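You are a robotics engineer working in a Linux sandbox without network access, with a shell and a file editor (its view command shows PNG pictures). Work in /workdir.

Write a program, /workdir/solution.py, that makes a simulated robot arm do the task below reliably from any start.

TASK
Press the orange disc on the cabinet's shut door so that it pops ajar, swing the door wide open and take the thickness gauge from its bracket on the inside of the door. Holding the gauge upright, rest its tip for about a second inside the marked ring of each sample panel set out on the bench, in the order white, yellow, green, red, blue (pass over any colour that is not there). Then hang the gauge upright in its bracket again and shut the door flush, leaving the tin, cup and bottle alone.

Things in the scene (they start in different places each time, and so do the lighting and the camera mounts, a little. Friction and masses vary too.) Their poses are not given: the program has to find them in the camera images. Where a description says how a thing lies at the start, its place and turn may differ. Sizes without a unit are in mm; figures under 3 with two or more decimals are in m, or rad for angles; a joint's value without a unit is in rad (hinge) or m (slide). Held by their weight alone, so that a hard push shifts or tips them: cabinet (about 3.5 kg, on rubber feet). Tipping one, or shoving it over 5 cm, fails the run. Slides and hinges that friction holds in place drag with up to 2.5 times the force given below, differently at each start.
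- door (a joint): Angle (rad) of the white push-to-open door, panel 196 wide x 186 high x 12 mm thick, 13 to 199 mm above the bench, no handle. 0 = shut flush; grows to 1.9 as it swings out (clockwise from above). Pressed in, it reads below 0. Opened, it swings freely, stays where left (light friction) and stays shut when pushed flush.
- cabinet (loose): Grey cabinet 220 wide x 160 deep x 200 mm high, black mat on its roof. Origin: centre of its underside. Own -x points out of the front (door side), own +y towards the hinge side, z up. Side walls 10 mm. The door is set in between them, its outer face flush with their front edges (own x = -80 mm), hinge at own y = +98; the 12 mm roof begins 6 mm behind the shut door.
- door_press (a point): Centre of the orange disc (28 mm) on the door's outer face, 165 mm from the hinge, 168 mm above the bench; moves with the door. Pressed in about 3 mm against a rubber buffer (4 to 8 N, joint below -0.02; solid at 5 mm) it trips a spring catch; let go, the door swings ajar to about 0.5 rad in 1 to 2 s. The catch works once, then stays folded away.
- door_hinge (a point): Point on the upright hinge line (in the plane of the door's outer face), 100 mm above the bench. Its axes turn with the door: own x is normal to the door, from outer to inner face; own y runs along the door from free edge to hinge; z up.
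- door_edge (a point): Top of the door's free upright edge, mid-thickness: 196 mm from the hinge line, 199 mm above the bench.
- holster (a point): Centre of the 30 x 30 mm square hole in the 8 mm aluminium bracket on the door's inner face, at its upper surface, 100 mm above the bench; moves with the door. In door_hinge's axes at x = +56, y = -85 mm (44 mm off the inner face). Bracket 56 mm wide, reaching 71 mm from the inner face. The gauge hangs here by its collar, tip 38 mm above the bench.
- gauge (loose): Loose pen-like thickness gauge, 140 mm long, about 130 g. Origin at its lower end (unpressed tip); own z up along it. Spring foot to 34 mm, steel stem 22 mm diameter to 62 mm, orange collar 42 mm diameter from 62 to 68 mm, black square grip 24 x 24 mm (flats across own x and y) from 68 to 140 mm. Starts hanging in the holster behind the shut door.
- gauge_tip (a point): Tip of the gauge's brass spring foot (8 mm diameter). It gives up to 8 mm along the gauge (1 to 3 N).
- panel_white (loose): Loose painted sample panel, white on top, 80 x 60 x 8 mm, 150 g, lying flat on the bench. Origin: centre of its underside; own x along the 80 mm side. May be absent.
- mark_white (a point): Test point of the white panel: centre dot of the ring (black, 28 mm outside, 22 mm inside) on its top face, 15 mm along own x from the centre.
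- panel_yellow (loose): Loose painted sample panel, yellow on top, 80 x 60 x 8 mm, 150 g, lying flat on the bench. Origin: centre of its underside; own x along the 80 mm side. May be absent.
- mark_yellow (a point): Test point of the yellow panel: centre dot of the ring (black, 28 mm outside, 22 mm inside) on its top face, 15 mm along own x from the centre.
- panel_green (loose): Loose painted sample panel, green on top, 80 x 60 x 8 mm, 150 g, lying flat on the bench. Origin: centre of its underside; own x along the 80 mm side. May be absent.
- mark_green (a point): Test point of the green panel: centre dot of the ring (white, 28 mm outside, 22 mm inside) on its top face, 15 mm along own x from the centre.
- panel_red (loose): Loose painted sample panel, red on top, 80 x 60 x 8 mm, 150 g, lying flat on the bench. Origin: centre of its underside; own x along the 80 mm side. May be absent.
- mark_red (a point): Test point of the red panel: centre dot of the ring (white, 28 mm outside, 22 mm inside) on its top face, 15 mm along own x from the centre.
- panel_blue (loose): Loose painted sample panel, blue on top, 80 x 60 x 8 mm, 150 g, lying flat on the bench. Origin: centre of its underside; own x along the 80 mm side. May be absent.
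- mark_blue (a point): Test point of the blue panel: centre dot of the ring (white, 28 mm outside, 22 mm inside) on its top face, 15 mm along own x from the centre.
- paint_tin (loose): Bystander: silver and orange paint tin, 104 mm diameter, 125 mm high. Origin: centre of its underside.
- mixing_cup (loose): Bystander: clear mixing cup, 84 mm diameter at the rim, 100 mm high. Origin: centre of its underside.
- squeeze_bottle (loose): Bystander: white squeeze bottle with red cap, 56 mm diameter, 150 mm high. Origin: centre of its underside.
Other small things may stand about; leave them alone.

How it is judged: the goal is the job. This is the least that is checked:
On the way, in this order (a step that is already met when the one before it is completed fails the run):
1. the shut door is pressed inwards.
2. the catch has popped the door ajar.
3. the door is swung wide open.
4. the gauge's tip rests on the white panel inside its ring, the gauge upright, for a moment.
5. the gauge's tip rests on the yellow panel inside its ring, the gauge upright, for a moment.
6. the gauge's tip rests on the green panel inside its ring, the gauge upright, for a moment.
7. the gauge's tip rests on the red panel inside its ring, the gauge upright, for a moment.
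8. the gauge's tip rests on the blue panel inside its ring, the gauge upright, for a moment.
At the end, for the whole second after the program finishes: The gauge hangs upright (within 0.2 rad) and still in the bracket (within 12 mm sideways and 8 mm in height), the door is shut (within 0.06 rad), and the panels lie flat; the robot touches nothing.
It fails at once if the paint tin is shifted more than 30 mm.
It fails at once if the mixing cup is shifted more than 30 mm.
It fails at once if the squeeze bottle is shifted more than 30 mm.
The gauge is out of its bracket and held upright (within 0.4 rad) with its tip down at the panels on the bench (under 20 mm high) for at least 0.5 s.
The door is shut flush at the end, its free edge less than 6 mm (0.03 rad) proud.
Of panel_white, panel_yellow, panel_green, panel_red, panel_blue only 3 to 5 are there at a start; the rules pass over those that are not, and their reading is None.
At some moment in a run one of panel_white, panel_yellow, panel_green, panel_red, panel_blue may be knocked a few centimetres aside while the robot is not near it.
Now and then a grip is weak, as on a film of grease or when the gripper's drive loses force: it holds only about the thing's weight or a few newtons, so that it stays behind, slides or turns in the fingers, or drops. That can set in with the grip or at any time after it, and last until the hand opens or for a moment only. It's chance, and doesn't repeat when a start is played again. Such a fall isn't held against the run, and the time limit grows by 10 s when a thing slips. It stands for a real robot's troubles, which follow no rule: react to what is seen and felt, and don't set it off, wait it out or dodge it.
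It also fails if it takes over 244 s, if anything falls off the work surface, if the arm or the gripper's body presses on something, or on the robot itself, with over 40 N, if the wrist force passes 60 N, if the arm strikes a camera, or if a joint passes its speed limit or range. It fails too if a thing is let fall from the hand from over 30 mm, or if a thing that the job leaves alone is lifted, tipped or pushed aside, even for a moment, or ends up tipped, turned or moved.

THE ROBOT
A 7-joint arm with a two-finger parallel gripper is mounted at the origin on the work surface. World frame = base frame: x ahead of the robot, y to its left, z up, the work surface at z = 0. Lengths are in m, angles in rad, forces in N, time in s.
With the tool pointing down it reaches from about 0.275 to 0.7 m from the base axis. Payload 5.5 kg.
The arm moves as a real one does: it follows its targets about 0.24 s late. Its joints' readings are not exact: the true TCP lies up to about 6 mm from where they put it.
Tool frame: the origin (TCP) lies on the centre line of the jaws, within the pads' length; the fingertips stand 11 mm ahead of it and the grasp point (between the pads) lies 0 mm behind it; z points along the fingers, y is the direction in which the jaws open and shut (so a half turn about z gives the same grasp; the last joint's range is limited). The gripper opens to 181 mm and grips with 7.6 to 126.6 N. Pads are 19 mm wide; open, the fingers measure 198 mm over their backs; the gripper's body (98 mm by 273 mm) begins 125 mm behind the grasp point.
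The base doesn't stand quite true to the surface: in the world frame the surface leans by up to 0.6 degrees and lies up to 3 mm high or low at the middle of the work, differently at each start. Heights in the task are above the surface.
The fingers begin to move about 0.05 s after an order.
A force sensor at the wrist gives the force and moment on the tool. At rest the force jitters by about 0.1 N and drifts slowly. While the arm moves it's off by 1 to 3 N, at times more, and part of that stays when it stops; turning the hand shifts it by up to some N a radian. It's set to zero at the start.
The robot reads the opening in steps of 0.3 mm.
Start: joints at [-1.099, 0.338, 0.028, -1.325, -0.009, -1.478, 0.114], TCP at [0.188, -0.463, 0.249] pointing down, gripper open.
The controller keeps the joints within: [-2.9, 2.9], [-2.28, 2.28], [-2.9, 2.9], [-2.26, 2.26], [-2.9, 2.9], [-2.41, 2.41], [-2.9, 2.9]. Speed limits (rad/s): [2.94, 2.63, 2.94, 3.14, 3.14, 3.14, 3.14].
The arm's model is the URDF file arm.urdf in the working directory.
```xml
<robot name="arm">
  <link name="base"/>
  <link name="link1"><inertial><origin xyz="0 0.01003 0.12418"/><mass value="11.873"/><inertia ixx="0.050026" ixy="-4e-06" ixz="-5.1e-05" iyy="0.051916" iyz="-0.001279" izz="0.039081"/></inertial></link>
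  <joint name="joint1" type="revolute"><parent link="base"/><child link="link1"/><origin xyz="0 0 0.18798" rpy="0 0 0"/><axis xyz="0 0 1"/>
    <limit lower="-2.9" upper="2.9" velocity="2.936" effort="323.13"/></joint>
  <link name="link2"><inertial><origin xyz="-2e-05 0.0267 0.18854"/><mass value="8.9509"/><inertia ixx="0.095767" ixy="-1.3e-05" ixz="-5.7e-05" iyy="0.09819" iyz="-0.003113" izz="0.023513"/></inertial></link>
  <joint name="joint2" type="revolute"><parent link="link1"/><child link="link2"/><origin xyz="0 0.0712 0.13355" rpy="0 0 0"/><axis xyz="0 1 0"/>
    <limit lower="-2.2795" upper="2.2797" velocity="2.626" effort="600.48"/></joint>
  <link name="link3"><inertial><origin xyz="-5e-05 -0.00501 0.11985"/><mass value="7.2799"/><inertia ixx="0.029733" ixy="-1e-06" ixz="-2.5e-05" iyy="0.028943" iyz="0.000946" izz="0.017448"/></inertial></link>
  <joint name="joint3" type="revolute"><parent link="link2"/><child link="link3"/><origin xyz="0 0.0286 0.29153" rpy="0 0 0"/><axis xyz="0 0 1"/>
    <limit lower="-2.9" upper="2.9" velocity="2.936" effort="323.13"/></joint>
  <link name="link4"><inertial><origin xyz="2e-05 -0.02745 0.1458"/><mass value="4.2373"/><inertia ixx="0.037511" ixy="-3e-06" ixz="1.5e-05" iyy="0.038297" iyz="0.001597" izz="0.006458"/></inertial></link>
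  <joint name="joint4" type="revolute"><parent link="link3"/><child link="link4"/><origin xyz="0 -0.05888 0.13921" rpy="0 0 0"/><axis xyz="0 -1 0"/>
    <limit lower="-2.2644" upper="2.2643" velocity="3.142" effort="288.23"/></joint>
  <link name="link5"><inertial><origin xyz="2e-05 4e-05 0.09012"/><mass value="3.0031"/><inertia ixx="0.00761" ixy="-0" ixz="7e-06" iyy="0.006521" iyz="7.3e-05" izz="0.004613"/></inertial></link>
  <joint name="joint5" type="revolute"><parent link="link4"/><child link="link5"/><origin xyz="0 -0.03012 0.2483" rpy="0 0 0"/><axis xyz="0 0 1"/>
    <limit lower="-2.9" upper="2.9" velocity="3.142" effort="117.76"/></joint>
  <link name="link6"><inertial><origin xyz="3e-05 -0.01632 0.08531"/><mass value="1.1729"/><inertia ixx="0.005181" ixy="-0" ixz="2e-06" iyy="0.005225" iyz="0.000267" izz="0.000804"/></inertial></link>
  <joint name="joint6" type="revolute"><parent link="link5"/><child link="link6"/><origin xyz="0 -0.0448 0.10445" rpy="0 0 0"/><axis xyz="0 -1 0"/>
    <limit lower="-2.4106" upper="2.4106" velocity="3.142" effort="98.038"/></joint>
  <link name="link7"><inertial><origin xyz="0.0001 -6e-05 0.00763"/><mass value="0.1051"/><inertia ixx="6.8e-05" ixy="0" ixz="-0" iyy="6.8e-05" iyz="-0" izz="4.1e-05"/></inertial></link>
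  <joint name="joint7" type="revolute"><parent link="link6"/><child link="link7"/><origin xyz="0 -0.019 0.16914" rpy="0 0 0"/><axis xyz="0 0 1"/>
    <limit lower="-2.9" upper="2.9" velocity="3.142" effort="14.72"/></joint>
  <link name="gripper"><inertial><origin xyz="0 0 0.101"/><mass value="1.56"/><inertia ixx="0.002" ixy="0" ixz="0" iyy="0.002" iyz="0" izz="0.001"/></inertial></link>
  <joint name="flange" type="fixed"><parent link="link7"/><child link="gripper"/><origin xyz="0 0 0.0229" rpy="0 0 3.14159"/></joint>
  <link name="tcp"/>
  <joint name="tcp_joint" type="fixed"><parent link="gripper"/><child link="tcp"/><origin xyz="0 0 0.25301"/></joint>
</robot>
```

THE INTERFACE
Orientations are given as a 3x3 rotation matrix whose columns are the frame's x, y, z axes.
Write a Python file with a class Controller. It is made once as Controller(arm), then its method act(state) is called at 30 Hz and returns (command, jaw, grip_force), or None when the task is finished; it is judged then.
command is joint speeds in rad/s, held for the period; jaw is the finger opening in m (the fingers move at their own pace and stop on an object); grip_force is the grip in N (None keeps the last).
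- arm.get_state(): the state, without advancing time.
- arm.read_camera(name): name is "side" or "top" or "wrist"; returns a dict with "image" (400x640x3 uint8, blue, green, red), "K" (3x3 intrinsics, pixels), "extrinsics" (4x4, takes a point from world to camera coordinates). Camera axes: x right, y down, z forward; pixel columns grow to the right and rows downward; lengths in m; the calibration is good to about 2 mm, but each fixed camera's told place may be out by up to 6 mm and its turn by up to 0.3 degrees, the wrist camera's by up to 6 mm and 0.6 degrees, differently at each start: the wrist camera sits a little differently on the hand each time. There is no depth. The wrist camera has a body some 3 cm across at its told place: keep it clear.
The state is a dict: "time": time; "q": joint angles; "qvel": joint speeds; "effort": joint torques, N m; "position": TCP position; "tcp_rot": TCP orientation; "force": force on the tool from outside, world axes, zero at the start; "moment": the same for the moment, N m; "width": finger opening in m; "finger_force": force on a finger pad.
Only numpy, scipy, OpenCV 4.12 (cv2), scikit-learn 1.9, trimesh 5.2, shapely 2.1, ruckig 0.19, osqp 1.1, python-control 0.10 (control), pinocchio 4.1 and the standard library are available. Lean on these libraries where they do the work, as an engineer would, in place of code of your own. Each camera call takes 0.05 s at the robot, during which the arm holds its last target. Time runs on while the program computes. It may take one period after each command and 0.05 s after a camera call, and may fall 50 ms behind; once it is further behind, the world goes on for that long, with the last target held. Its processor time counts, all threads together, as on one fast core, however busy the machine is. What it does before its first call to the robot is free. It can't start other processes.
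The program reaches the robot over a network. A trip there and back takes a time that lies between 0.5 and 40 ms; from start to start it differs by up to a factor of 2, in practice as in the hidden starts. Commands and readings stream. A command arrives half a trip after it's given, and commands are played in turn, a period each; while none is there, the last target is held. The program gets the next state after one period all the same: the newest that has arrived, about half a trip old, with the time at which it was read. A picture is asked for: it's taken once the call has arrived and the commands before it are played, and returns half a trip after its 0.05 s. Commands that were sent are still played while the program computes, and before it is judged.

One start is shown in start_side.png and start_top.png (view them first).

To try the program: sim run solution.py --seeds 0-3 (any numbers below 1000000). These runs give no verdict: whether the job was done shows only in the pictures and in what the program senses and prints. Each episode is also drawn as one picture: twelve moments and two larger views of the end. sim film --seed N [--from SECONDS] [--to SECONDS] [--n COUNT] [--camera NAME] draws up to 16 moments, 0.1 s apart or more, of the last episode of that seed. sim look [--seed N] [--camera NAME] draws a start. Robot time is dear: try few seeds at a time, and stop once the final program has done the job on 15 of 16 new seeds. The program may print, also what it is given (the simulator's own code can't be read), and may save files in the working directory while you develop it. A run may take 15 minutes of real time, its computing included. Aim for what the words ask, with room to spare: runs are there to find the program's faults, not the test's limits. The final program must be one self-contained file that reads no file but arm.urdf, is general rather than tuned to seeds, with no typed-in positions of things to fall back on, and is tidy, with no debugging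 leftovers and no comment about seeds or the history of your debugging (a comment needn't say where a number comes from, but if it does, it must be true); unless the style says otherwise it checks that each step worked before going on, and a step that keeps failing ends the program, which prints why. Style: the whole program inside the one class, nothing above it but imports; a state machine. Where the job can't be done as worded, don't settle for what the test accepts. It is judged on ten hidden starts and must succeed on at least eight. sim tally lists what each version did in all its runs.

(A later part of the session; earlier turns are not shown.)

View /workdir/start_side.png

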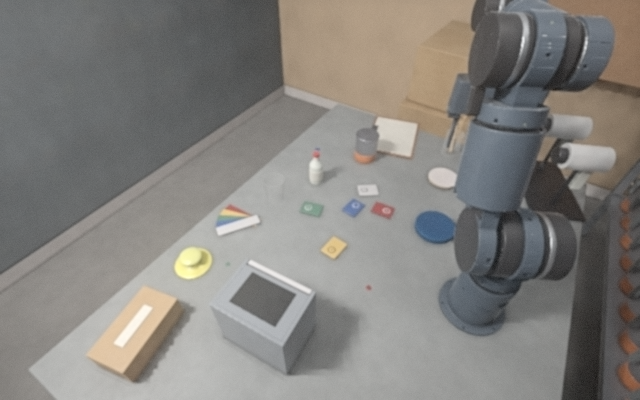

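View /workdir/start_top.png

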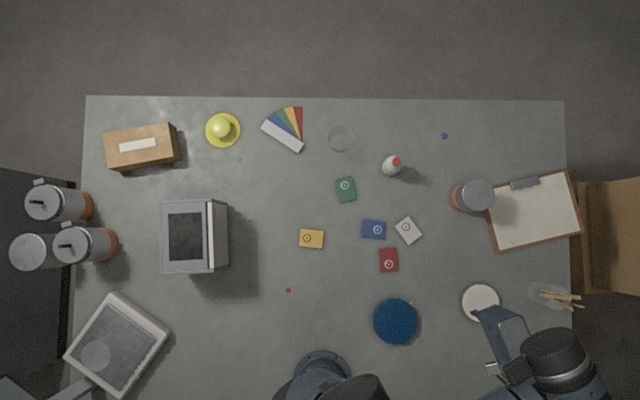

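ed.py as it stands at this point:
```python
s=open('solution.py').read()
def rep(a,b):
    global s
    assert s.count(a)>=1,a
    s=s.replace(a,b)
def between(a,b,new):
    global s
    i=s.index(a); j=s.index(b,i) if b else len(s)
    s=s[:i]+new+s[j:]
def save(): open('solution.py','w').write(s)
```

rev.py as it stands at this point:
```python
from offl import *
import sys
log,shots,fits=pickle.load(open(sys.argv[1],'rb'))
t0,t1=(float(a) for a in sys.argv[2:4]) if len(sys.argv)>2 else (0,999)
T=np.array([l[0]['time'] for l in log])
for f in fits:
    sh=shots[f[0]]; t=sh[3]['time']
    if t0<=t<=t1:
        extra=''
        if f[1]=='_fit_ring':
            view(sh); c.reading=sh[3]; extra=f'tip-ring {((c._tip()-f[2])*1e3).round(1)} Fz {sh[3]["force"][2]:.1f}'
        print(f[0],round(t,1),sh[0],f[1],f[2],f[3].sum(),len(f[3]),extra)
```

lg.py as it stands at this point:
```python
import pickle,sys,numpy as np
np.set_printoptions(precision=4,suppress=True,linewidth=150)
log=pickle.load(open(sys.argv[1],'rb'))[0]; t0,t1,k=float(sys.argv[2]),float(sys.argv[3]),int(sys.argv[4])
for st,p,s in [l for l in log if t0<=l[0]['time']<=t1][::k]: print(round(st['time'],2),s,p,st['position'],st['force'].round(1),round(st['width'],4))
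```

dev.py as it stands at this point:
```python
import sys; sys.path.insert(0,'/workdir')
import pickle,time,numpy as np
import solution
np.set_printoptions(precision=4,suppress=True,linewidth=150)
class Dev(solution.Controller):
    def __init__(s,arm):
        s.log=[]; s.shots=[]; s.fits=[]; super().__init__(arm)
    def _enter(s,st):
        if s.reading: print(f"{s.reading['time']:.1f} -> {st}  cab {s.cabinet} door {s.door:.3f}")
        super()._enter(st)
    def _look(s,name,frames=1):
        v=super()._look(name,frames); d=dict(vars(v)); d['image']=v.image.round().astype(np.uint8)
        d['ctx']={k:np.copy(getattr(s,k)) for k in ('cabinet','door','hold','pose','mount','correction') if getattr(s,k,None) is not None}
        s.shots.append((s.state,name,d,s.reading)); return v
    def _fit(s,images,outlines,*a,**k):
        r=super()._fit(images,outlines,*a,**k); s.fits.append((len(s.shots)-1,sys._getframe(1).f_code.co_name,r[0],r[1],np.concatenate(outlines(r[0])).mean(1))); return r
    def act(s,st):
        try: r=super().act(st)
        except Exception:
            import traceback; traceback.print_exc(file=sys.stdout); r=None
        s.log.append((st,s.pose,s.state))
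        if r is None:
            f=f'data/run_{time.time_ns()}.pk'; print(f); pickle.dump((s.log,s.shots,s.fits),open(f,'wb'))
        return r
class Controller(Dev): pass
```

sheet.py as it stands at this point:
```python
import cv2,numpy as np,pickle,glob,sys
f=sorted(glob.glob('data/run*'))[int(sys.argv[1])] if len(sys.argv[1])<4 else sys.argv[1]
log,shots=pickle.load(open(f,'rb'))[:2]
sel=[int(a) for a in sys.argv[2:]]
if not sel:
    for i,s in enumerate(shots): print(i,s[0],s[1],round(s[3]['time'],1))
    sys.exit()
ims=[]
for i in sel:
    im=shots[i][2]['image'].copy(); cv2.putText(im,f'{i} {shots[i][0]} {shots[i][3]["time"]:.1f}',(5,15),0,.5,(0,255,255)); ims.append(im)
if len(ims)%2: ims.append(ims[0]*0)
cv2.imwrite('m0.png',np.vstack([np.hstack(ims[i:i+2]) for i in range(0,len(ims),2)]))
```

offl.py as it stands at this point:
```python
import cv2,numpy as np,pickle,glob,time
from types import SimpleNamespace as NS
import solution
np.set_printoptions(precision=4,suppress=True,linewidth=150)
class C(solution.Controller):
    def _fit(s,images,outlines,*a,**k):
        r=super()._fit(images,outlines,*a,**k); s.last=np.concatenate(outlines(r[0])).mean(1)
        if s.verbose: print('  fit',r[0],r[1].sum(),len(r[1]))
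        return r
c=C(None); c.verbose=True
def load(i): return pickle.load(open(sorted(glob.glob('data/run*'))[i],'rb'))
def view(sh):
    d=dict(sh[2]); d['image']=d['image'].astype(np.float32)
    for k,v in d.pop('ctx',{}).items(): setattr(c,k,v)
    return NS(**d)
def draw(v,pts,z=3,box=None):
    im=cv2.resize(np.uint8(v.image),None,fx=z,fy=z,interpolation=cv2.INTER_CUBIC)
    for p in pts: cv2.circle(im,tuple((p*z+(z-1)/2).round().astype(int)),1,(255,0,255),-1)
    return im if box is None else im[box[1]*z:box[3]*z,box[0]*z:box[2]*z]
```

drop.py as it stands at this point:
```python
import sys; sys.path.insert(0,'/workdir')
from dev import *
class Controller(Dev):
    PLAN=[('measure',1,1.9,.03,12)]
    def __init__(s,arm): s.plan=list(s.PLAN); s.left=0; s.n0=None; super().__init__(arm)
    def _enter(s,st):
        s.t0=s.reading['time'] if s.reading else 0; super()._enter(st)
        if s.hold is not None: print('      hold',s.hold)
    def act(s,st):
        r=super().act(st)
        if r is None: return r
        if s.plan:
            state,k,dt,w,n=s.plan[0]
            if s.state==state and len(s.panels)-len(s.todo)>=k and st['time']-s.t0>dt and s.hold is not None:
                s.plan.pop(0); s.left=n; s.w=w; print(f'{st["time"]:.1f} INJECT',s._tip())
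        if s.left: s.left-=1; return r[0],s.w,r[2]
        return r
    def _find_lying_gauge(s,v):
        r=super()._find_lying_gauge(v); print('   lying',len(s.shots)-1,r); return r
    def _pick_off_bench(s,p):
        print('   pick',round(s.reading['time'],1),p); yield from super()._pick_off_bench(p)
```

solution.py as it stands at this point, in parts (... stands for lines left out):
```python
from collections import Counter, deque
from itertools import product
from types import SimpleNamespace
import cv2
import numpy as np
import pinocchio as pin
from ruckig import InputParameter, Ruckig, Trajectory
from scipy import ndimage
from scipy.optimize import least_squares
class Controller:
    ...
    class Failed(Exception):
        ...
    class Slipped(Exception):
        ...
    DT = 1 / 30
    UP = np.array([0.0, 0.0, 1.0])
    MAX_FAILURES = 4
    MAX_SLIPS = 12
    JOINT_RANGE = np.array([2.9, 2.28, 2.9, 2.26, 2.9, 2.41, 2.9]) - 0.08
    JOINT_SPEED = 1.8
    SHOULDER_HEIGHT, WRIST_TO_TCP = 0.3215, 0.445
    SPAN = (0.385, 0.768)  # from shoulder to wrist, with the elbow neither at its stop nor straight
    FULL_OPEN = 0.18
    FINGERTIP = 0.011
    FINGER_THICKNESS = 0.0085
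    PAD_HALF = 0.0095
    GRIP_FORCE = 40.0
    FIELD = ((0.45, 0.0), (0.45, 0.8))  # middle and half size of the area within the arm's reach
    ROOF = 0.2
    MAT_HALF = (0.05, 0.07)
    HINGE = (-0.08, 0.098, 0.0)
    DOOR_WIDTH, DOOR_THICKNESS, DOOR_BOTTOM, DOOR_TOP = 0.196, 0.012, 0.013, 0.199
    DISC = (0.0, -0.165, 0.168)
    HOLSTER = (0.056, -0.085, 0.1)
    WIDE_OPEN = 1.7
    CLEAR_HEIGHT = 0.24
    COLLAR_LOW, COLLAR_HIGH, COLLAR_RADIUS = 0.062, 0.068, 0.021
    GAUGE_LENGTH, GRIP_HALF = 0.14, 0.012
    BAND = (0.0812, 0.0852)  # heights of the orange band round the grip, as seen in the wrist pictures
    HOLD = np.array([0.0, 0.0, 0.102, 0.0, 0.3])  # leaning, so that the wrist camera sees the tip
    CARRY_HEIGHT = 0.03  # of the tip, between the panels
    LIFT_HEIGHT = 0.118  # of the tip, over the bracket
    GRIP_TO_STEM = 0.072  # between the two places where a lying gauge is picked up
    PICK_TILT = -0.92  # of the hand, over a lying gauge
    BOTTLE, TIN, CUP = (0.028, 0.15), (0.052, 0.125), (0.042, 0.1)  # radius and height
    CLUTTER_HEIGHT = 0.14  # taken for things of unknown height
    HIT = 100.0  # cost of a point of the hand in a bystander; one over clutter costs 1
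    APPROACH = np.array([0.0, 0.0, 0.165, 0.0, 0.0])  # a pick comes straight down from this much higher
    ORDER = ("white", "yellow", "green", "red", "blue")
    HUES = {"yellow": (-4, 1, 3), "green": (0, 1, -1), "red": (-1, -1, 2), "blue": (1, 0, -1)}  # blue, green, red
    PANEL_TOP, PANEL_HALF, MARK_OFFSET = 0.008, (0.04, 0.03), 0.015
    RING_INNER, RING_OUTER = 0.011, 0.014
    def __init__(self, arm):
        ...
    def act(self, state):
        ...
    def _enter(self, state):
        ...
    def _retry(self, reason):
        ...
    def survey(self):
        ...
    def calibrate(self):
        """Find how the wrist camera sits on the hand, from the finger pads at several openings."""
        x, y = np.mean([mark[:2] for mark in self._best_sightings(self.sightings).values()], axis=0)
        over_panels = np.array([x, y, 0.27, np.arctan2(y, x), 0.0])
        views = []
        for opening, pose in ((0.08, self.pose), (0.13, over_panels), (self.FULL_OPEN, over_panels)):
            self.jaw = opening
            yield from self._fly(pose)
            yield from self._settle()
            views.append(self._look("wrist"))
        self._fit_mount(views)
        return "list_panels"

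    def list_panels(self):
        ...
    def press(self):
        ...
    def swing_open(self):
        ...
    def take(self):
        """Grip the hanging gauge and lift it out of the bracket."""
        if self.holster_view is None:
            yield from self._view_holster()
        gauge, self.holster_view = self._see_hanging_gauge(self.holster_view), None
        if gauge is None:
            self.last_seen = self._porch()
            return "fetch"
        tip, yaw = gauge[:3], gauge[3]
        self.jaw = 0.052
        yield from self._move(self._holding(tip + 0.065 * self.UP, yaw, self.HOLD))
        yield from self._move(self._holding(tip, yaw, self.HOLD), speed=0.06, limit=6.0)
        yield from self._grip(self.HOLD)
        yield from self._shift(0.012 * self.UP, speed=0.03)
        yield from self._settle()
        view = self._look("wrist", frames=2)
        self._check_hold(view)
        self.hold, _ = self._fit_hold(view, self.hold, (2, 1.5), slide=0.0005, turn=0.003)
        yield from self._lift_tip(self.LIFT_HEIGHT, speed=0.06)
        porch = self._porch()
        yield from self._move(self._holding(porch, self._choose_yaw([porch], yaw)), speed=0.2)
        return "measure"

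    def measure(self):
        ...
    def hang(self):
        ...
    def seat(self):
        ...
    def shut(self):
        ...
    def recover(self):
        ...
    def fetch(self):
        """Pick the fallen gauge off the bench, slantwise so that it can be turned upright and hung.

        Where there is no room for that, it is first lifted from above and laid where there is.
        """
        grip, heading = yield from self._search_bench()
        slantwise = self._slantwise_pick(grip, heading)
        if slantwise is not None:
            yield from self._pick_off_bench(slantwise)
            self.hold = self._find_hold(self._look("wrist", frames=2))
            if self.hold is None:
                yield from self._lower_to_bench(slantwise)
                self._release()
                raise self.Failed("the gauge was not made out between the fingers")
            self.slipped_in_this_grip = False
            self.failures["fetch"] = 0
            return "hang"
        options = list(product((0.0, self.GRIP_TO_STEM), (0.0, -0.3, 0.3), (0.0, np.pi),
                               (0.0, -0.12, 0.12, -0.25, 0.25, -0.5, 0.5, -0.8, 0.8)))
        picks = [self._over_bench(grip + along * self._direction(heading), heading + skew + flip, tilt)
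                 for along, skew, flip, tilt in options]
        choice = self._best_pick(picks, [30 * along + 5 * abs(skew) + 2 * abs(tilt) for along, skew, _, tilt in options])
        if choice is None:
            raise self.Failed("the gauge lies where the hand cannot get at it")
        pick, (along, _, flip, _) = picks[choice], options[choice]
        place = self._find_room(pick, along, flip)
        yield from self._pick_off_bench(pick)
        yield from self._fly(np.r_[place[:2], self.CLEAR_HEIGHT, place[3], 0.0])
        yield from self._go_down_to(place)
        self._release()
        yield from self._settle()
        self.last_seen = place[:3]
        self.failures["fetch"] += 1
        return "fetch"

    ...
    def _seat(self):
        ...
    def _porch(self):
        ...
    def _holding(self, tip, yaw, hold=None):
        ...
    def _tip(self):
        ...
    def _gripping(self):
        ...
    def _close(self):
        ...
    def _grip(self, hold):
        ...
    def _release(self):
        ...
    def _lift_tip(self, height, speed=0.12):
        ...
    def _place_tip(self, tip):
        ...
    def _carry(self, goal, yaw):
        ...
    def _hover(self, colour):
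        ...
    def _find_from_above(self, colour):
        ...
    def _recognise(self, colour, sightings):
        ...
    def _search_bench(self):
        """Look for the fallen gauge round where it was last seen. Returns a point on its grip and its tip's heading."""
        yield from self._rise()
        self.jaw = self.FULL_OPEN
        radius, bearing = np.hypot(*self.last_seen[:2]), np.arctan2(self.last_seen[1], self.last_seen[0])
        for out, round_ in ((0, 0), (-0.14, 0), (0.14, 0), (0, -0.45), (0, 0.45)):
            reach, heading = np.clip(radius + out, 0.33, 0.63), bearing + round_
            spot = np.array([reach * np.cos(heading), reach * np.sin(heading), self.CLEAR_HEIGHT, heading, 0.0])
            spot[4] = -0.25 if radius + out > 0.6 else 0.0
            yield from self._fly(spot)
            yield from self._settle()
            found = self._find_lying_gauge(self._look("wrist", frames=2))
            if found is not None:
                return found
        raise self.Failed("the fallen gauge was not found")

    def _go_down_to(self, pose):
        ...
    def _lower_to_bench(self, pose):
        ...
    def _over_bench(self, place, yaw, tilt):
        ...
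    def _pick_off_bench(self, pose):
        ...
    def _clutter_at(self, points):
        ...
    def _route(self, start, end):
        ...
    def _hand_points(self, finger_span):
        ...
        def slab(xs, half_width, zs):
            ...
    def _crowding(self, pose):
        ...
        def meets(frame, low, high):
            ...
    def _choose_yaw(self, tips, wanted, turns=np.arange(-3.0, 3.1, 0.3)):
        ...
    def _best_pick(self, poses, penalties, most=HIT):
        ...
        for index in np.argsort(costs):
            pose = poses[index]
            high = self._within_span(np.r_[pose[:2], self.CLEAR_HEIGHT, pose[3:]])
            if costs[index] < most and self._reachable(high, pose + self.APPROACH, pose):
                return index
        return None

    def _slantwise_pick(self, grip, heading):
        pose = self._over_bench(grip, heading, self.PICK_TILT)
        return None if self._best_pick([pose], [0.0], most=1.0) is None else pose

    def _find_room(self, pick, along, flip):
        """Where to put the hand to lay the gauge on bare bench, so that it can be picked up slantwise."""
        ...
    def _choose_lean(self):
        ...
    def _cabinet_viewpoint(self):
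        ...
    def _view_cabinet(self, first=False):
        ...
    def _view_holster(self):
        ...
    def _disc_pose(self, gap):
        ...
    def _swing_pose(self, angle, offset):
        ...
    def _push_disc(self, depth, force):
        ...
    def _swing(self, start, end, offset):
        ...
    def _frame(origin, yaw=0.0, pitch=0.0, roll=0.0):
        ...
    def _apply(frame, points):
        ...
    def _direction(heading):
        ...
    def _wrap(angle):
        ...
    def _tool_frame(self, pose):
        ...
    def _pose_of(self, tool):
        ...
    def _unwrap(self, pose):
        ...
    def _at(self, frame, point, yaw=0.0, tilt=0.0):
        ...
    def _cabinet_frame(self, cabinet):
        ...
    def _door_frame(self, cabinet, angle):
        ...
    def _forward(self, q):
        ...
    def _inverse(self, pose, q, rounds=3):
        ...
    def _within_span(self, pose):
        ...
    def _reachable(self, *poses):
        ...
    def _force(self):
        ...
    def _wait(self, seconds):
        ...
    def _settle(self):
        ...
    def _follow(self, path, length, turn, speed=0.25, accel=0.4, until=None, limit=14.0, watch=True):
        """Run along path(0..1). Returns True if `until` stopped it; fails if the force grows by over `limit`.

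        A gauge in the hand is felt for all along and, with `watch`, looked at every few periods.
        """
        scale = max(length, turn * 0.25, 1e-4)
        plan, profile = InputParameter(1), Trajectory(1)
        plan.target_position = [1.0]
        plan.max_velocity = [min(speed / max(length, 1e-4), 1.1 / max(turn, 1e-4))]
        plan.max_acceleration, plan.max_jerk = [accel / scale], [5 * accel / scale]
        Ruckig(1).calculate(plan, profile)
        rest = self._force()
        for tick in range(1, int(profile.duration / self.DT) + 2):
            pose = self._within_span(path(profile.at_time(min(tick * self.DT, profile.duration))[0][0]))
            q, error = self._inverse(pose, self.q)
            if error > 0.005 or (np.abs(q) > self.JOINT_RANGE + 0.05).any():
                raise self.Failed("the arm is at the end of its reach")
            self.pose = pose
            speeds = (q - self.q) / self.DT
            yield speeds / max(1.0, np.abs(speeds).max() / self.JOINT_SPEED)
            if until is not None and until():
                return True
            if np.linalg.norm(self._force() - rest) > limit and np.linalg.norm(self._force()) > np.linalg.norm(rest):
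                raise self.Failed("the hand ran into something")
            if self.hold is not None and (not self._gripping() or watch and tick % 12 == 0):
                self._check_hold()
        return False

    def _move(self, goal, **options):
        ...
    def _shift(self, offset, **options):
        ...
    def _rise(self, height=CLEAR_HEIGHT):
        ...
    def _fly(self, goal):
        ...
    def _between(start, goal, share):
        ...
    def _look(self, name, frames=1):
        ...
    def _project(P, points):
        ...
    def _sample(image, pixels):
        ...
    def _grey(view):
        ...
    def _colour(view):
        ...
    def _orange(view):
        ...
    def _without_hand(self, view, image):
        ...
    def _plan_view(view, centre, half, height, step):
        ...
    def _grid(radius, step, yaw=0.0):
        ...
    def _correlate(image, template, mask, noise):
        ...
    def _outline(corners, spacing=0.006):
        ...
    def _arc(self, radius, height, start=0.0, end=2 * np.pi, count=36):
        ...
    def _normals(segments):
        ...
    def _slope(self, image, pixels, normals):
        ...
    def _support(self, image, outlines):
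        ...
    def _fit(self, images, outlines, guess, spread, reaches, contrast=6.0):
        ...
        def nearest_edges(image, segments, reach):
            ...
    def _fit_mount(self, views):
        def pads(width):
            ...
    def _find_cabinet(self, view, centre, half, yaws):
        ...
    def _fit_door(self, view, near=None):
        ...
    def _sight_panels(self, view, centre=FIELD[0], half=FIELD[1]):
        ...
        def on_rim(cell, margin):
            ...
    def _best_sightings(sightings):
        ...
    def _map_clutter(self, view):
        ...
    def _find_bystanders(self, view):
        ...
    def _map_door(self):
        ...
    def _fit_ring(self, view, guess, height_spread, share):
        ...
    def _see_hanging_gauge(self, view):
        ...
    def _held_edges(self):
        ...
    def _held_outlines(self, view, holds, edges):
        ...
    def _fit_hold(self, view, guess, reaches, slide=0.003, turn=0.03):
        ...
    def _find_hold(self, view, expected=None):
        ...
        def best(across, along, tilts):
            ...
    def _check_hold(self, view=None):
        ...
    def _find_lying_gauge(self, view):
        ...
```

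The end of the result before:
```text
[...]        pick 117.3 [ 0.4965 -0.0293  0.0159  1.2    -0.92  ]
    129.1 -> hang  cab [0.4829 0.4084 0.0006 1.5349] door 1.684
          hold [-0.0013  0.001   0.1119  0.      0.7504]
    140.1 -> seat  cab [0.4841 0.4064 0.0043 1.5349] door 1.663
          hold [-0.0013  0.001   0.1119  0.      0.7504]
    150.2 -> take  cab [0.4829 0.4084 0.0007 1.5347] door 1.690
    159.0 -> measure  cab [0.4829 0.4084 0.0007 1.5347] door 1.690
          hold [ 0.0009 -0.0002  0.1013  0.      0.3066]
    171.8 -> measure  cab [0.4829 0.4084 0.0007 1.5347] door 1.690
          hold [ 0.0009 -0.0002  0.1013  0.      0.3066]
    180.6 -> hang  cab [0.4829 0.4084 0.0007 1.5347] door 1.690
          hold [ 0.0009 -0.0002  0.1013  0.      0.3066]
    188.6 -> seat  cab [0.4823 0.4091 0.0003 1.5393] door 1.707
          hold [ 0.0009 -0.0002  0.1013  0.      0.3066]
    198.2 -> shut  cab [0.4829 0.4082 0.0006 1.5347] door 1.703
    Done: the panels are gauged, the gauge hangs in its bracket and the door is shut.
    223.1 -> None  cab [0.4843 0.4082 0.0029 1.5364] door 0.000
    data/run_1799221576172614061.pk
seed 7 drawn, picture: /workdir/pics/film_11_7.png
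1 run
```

```bash
cd /workdir; rm data/run_1799221576172614061.pk; python - <<'E'
from ed import *
rep('''            if all(self._slantwise_pick(grip, new + slack) is not None for slack in (0.0, -0.15, 0.15)) \\
                    and self._best_pick([place], [0.0], most=1.0) is not None:
                return place
''','''            slack = ((1.0, 0.0), (1.04, -0.15), (1.04, 0.15), (0.96, -0.15), (0.96, 0.15))
            if all(self._slantwise_pick(grip * scale, new + turn, most=1.0) is not None for scale, turn in slack):
                if self._best_pick([place], [0.0], most=1.0) is not None:
                    return place
''')
rep("def _slantwise_pick(self, grip, heading):","def _slantwise_pick(self, grip, heading, most):")
rep("self._best_pick([pose], [0.0], most=1.0) is None","self._best_pick([pose], [0.0], most) is None")
rep("slantwise = self._slantwise_pick(grip, heading)","slantwise = self._slantwise_pick(grip, heading, most=3.0)")
between("        radius, bearing = np.hypot(*self.last_seen","            yield from self._settle()\n            found = self._find_lying",'''        radius, bearing = np.hypot(*self.last_seen[:2]), np.arctan2(self.last_seen[1], self.last_seen[0])
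        spots = [self._unwrap(np.r_[self.last_seen[:2], self.CLEAR_HEIGHT, self.pose[3], 0.0])]
        for out, onward in ((-0.12, 0.0), (0.12, 0.0), (0.0, -0.45), (0.0, 0.45)):
            place = np.clip(radius + out, 0.33, 0.7) * self._direction(bearing + onward)
            spots.append(np.r_[place[:2], self.CLEAR_HEIGHT, bearing + onward, -0.25 if radius + out > 0.6 else 0.0])
        for spot in spots:
            yield from self._fly(spot)
''')
rep("1.1 / max(turn, 1e-4)","1.3 / max(turn, 1e-4)")
save()
s=open('dev.py').read()
s=s.replace("d['image']=v.image.round().astype(np.uint8)","d['image']=v.image.round().astype(np.uint8)")
s=s.replace("            f=f'data/run_","            import cv2\n            for sh in s.shots: sh[2]['image']=cv2.imencode('.jpg',sh[2]['image'],[1,97,cv2.IMWRITE_JPEG_SAMPLING_FACTOR,cv2.IMWRITE_JPEG_SAMPLING_FACTOR_444])[1]\n            f=f'data/run_")
s=s.replace("""print(f"{s.reading['time']:.1f} -> {st}  cab {s.cabinet} door {s.door:.3f}")""","""print(f"{s.reading['time']:.1f}>{st}",f"door {s.door:.3f}" if st in('swing_open','take','seat','shut',None) else '',s.hold if s.state in('recover','fetch') and s.hold is not None else '',end=' ' if st=='measure' or s.reading['time']<35 else '\\n')""")
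open('dev.py','w').write(s)
s=open('offl.py').read().replace("d['image']=d['image'].astype(np.float32)","d['image']=(d['image'] if d['image'].ndim==3 else cv2.imdecode(d['image'],1)).astype(np.float32)"); open('offl.py','w').write(s)
s=open('sheet.py').read().replace("im=shots[i][2]['image'].copy();","im=shots[i][2]['image']; im=im.copy() if im.ndim==3 else cv2.imdecode(im,1);"); open('sheet.py','w').write(s)
E
sim run dev.py --seeds 100-103
```

```text
seed 100: ran (131.9 s, 0.82 s of it while the program computed)
  peaks (forces smoothed over 0.04 s; joint_speed as a share of its limit): {'wrist_N': 8.73, 'joint_speed': 0.54}
  printed:
    0.1>calibrate   5.6>list_panels   Panels: white, yellow, green, red, blue
    9.1>press   20.9>swing_open door 0.505  33.7>take door 1.693  42.7>measure   51.0>measure   59.0>measure   68.7>measure   77.2>measure   87.3>hang  
    94.7>seat door 1.695 
    104.5>shut door 1.697 
    Done: the panels are gauged, the gauge hangs in its bracket and the door is shut.
    130.3>None door -0.001 
    data/run_1799221940992563549.pk
seed 101: ran (122.6 s, 0.64 s of it while the program computed)
  peaks (forces smoothed over 0.04 s; joint_speed as a share of its limit): {'wrist_N': 6.53, 'joint_speed': 0.51}
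  printed:
    0.1>calibrate   5.4>list_panels   Panels: white, green, red, blue
    8.8>press   20.5>swing_open door 0.510  33.5>take door 1.690  42.9>measure   52.4>measure   60.3>measure   68.5>measure   76.8>hang  
    85.2>seat door 1.692 
    95.4>shut door 1.690 
    Done: the panels are gauged, the gauge hangs in its bracket and the door is shut.
    121.0>None door 0.002 
    data/run_1799221864566383088.pk
seed 102: ran (131.83 s, 0.71 s of it while the program computed)
  peaks (forces smoothed over 0.04 s; joint_speed as a share of its limit): {'wrist_N': 9.0, 'joint_speed': 0.49}
  printed:
    0.1>calibrate   5.8>list_panels   Panels: white, yellow, green, red, blue
    9.2>press   21.1>swing_open door 0.508  33.9>take door 1.681  42.4>measure   50.3>measure   58.9>measure   68.8>measure   79.0>measure   87.5>hang  
    94.9>seat door 1.690 
    104.8>shut door 1.691 
    Done: the panels are gauged, the gauge hangs in its bracket and the door is shut.
    130.3>None door 0.000 
    data/run_1799221900234105066.pk
seed 103: ran (123.77 s, 0.62 s of it while the program computed)
  peaks (forces smoothed over 0.04 s; joint_speed as a share of its limit): {'wrist_N': 7.84, 'joint_speed': 0.37}
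  printed:
    0.1>calibrate   5.5>list_panels   Panels: white, yellow, green, blue
    9.3>press   21.0>swing_open door 0.507  33.7>take door 1.687  42.2>measure   51.8>measure   60.1>measure   70.0>measure   79.5>hang  
    87.2>seat door 1.691 
    96.8>shut door 1.691 
    Done: the panels are gauged, the gauge hangs in its bracket and the door is shut.
    122.3>None door 0.000 
    data/run_1799221875195611332.pk
seed 100 drawn, picture: /workdir/pics/film_15_100.png
seed 101 drawn, picture: /workdir/pics/film_15_101.png
seed 102 drawn, picture: /workdir/pics/film_15_102.png
seed 103 drawn, picture: /workdir/pics/film_15_103.png
4 run
```

```bash
cd /workdir; sed -i "s/        if s.hold is not None: print('      hold',s.hold)//" drop.py; cat > slide.py <<'E'
import sys; sys.path.insert(0,'/workdir')
import drop
class Controller(drop.Controller):
    PLAN=[('take',0,4.3,.0255,45),('measure',1,1.5,.0246,6),('measure',2,1.5,.0246,10),('seat',0,1.5,.0246,5)]
E
sim run slide.py --seeds 8-9
```

```text
seed 8: ran (49.59 s, 0.78 s of it while the program computed)
  peaks (forces smoothed over 0.04 s; joint_speed as a share of its limit): {'wrist_N': 40.56, 'joint_speed': 0.37}
  printed:
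    0.1>calibrate   5.4>list_panels   Panels: white, green, red, blue
    9.0>press   20.7>swing_open door 0.507  33.2>take door 1.695  37.5 INJECT [0.5097 0.1133 0.0391]
    38.3>recover  
    38.3 s: the gauge slipped
    38.8>seat door 1.695 [-0.0072  0.0009  0.0995  0.      0.2365]
    40.6 s, seat: the gauge does not go into the bracket; trying again
    40.6>seat door 1.695 
    40.8 s, seat: the hand ran into something; trying again
    40.8>seat door 1.695 
    48.2 s, seat: the gauge does not go into the bracket; trying again
    48.2>seat door 1.736 
    Giving up, 'seat' keeps failing: the hand ran into something
    48.3>None door 1.736 
    data/run_1799222089280221209.pk
seed 9: ran (197.53 s, 2.27 s of it while the program computed)
  peaks (forces smoothed over 0.04 s; joint_speed as a share of its limit): {'wrist_N': 11.65, 'joint_speed': 0.49}
  printed:
    0.1>calibrate   6.1>list_panels   Panels: white, yellow, green, red
    9.5>press   21.3>swing_open door 0.501  34.2>take door 1.694  38.5 INJECT [0.531  0.1213 0.0367]
    39.8>recover  
    39.8 s: the gauge slipped
    40.6>seat door 1.694 [-0.0011 -0.0001  0.1084  0.      0.2889]
    46.0>take door 1.695 
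    55.6>measure   64.9>measure   66.4 INJECT [ 0.3413 -0.2615  0.033 ]
    66.7>recover  
    66.7 s: the gauge slipped
    67.8>hang  [ 0.01   -0.0018  0.1381  0.      0.3701]
    78.7>seat door 1.699 
    90.0>take door 1.705 
    99.3>measure   107.3>measure   108.8 INJECT [ 0.5177 -0.0328  0.033 ]
    109.1>recover  
    109.1 s: the gauge slipped
    110.2>hang  [-0.      0.0023  0.1504  0.     -0.0244]
    118.8>seat door 1.706 
    120.3 INJECT [0.531  0.121  0.1077]
    120.8>recover  
    120.8 s: the gauge slipped
    122.2>take door 1.706 
    133.6>measure   140.9>measure   151.5>hang  
    160.2>seat door 1.707 
    170.5>shut door 1.709 
    Done: the panels are gauged, the gauge hangs in its bracket and the door is shut.
    195.9>None door -0.004 
    data/run_1799222551970758991.pk
seed 8 drawn, picture: /workdir/pics/film_17_8.png
seed 9 drawn, picture: /workdir/pics/film_17_9.png
2 run
```

```bash
cd /workdir; f=data/run_1799222089280221209.pk; python rev.py $f 33 50; python lg.py $f 37 41.2 4; python sheet.py $f 8 9 10 11 12 13;  python rev.py data/run_1799222551970758991.pk 108 121
```

View /workdir/m0.png

```text
7 33.2 swing_open _fit_door [ 0.5336  0.2913 -0.0012  1.7556] 51 82 
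7 33.2 swing_open _fit_door [ 0.5334  0.2916 -0.0017  1.7578  1.6953] 166 275 
7 33.2 swing_open _see_hanging_gauge [0.5128 0.1134 0.0364 0.0625] 36 36 
8 36.8 take _fit_hold [ 0.0003 -0.0002  0.1017  0.      0.3018] 30 43 
9 37.3 take _fit_hold [-0.001  -0.      0.1006  0.      0.2815] 29 43 
10 38.3 take _fit_hold [0.0003 0.0001 0.1057 0.     0.2856] 11 43 
11 38.8 recover _fit_hold [0.0042 0.0003 0.1177 0.     0.2983] 29 43 
11 38.8 recover _fit_hold [0.0108 0.0007 0.1263 0.     0.3277] 29 43 
11 38.8 recover _fit_hold [-0.0072  0.0009  0.0995  0.      0.2365] 33 43 
11 38.8 recover _fit_hold [0.0164 0.0007 0.1287 0.     0.4133] 25 43 
12 41.1 seat _fit_hold [-0.0066  0.0011  0.1007  0.      0.2547] 21 43 
13 41.6 seat _fit_hold [-0.0067  0.0013  0.1003  0.      0.2682] 25 43 
14 42.1 seat _fit_hold [-0.0071  0.0012  0.0995 -0.      0.2649] 24 43 
15 42.6 seat _fit_hold [-0.0083  0.0007  0.0976  0.      0.232 ] 27 43 
16 43.2 seat _fit_door [ 0.5337  0.2912 -0.0008  1.7551] 41 82 
16 43.2 seat _fit_door [ 0.5336  0.2915 -0.0012  1.7561  1.7357] 151 275 
17 45.1 seat _fit_hold [-0.0068  0.0006  0.1005  0.      0.2372] 25 43 
18 45.6 seat _fit_hold [-0.0073  0.001   0.0995  0.      0.2361] 27 43 
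19 46.1 seat _fit_hold [-0.008   0.0008  0.0982  0.      0.217 ] 22 43 
20 46.5 seat _fit_hold [-0.0075  0.0011  0.0991  0.      0.2502] 20 43 
21 47.0 seat _fit_hold [-0.0076  0.0013  0.099   0.      0.2463] 24 43 
22 47.5 seat _fit_hold [-0.0075  0.0008  0.0994  0.      0.2456] 27 43 
23 48.0 seat _fit_hold [-0.008   0.0006  0.0984  0.      0.2389] 23 43 
37.01 take [0.5128 0.1144 0.1391 0.0625 0.3   ] [0.5131 0.1143 0.1387] [4.  1.4 5.3] 0.0237
37.14 take [0.5128 0.1144 0.1427 0.0625 0.3   ] [0.5131 0.1143 0.1387] [4.  1.5 5.2] 0.0237
37.27 take [0.5128 0.1144 0.1467 0.0625 0.3   ] [0.5131 0.1142 0.1386] [4.  1.5 5.1] 0.0237
37.49 take [0.5128 0.1144 0.1499 0.0625 0.3   ] [0.5104 0.1134 0.1409] [ 3.5  0.1 -2.4] 0.0237
37.62 take [0.5128 0.1144 0.1504 0.0625 0.3   ] [0.5117 0.1136 0.144 ] [ 3.1 -0.6 -0.2] 0.025
37.76 take [0.5128 0.1144 0.1504 0.0625 0.3   ] [0.5122 0.1137 0.1467] [ 4.   0.2 -1. ] 0.0255
37.89 take [0.5128 0.1144 0.1504 0.0625 0.3   ] [0.5128 0.1139 0.1491] [ 4.   0.1 -0.7] 0.0255
38.02 take [0.5128 0.1144 0.1504 0.0625 0.3   ] [0.5131 0.1139 0.1503] [ 4.   0.1 -0.6] 0.0255
38.16 take [0.5128 0.1144 0.1504 0.0625 0.3   ] [0.5131 0.114  0.1505] [ 3.8  0.5 -0.8] 0.0255
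38.45 recover [0.5128 0.1144 0.1504 0.0625 0.3   ] [0.5132 0.114  0.1507] [ 3.8  0.1 -0.6] 0.0255
38.58 recover [0.5128 0.1144 0.1504 0.0625 0.3   ] [0.5132 0.114  0.1507] [ 3.9  0.1 -0.8] 0.0255
38.72 recover [0.5128 0.1144 0.1504 0.0625 0.3   ] [0.5132 0.1139 0.1507] [ 4.  -0.1 -0.8] 0.0255
39.25 seat [0.5125 0.1144 0.1504 0.0625 0.2968] [0.5132 0.114  0.1508] [ 3.8 -0.  -0.7] 0.0255
39.38 seat [0.5104 0.1142 0.1504 0.0625 0.2781] [0.5133 0.114  0.1509] [ 3.9 -0.1 -0.9] 0.0255
39.52 seat [0.5076 0.114  0.1505 0.0625 0.2523] [0.5147 0.1144 0.1524] [ 5.1  0.  -0.3] 0.0255
39.65 seat [0.5061 0.1138 0.1505 0.0625 0.2378] [0.5121 0.1138 0.1512] [ 3.9 -1.4 -0.9] 0.0239
39.78 seat [0.5059 0.1138 0.1505 0.0625 0.2365] [0.5096 0.113  0.1526] [ 3.3  0.4 -2.2] 0.0237
39.92 seat [0.5059 0.1138 0.1505 0.0625 0.2365] [0.5081 0.113  0.1537] [ 3.6  0.4 -2.1] 0.0237
40.05 seat [0.5059 0.1138 0.1505 0.0625 0.2365] [0.5072 0.1133 0.1523] [ 4.3  0.1 -1.7] 0.0237
40.18 seat [0.5059 0.1138 0.1505 0.0625 0.2365] [0.5067 0.1131 0.1513] [ 5.4 -1.2 15.7] 0.0237
40.32 seat [0.5059 0.1138 0.1502 0.0625 0.2365] [0.5067 0.1132 0.1514] [ 4.9 -1.3 13.4] 0.0237
40.45 seat [0.5059 0.1138 0.1475 0.0625 0.2365] [0.5067 0.1131 0.1514] [ 4.8 -1.3 14.3] 0.0237
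40.58 seat [0.5059 0.1138 0.1454 0.0625 0.2365] [0.5068 0.113  0.151 ] [ 5.4 -1.6 24.8] 0.0237
40.72 seat [0.5059 0.1138 0.1469 0.0625 0.2365] [0.5071 0.1122 0.1499] [ 7.  -7.7 34.2] 0.0239
40.85 seat [0.5059 0.1138 0.1477 0.0625 0.2365] [0.5074 0.1119 0.149 ] [ 6.9 -7.  31. ] 0.0237
40.98 seat [0.5059 0.1138 0.1524 0.0625 0.2365] [0.5074 0.1119 0.149 ] [ 7.3 -6.3 34.2] 0.0237
41.12 seat [0.5059 0.1138 0.159  0.0625 0.2365] [0.5074 0.1119 0.149 ] [ 7.3 -6.4 33.2] 0.0237
83 108.6 measure _fit_hold [ 0.001   0.0006  0.1018 -0.      0.3034] 35 43 
84 109.1 measure _fit_hold [ 0.0004  0.0016  0.1016 -0.      0.2881] 13 43 
85 110.2 recover _fit_hold [ 0.0134 -0.0002  0.1093  0.      0.4765] 17 43 
85 110.2 recover _fit_hold [0.0022 0.0002 0.0979 0.     0.3909] 15 43 
85 110.2 recover _fit_hold [-0.      0.0023  0.1504  0.     -0.0244] 32 43 
85 110.2 recover _fit_hold [-0.0158  0.0023  0.1371  0.     -0.2109] 31 43 
86 111.1 hang _fit_hold [ 0.0008  0.0025  0.1492 -0.     -0.0112] 24 43 
87 111.6 hang _fit_hold [ 0.0005  0.0026  0.1482  0.     -0.0113] 22 43 
88 112.1 hang _fit_hold [-0.0002  0.0027  0.1467  0.     -0.0176] 27 43 
89 112.6 hang _fit_hold [-0.0009  0.0028  0.1482  0.     -0.0279] 26 43 
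90 113.4 hang _fit_hold [-0.0008  0.0027  0.1487  0.     -0.029 ] 25 43 
91 113.9 hang _fit_hold [-0.0005  0.0026  0.1497  0.     -0.0277] 25 43 
92 114.3 hang _fit_hold [ 0.0007  0.0027  0.1484  0.     -0.0092] 25 43 
93 114.8 hang _fit_hold [ 0.0012  0.0026  0.1484  0.     -0.0026] 27 43 
94 115.6 hang _fit_hold [ 0.001   0.0027  0.1478  0.     -0.0039] 24 43 
95 116.1 hang _fit_hold [ 0.001   0.0027  0.148  -0.     -0.0053] 25 43 
96 116.5 hang _fit_hold [ 0.0008  0.0026  0.1475  0.     -0.0055] 25 43 
97 117.0 hang _fit_hold [ 0.0009  0.0026  0.1477  0.     -0.0046] 25 43 
98 117.5 hang _fit_hold [ 0.0011  0.0026  0.1481  0.     -0.0057] 21 43 
99 118.0 hang _fit_hold [ 0.0006  0.0026  0.1483 -0.     -0.0089] 24 43 
100 118.8 hang _fit_hold [ 0.0007  0.0028  0.1493  0.     -0.012 ] 25 43 
100 118.8 hang _fit_door [ 0.5529  0.2993 -0.0029  1.7509] 69 82 
100 118.8 hang _fit_door [ 0.5529  0.2992 -0.0028  1.7503  1.7057] 161 275 
101 119.9 seat _fit_hold [ 0.0007  0.0029  0.1501  0.     -0.0133] 25 43 
102 120.4 seat _fit_hold [ 0.0012  0.0031  0.1494  0.     -0.0065] 24 43
```

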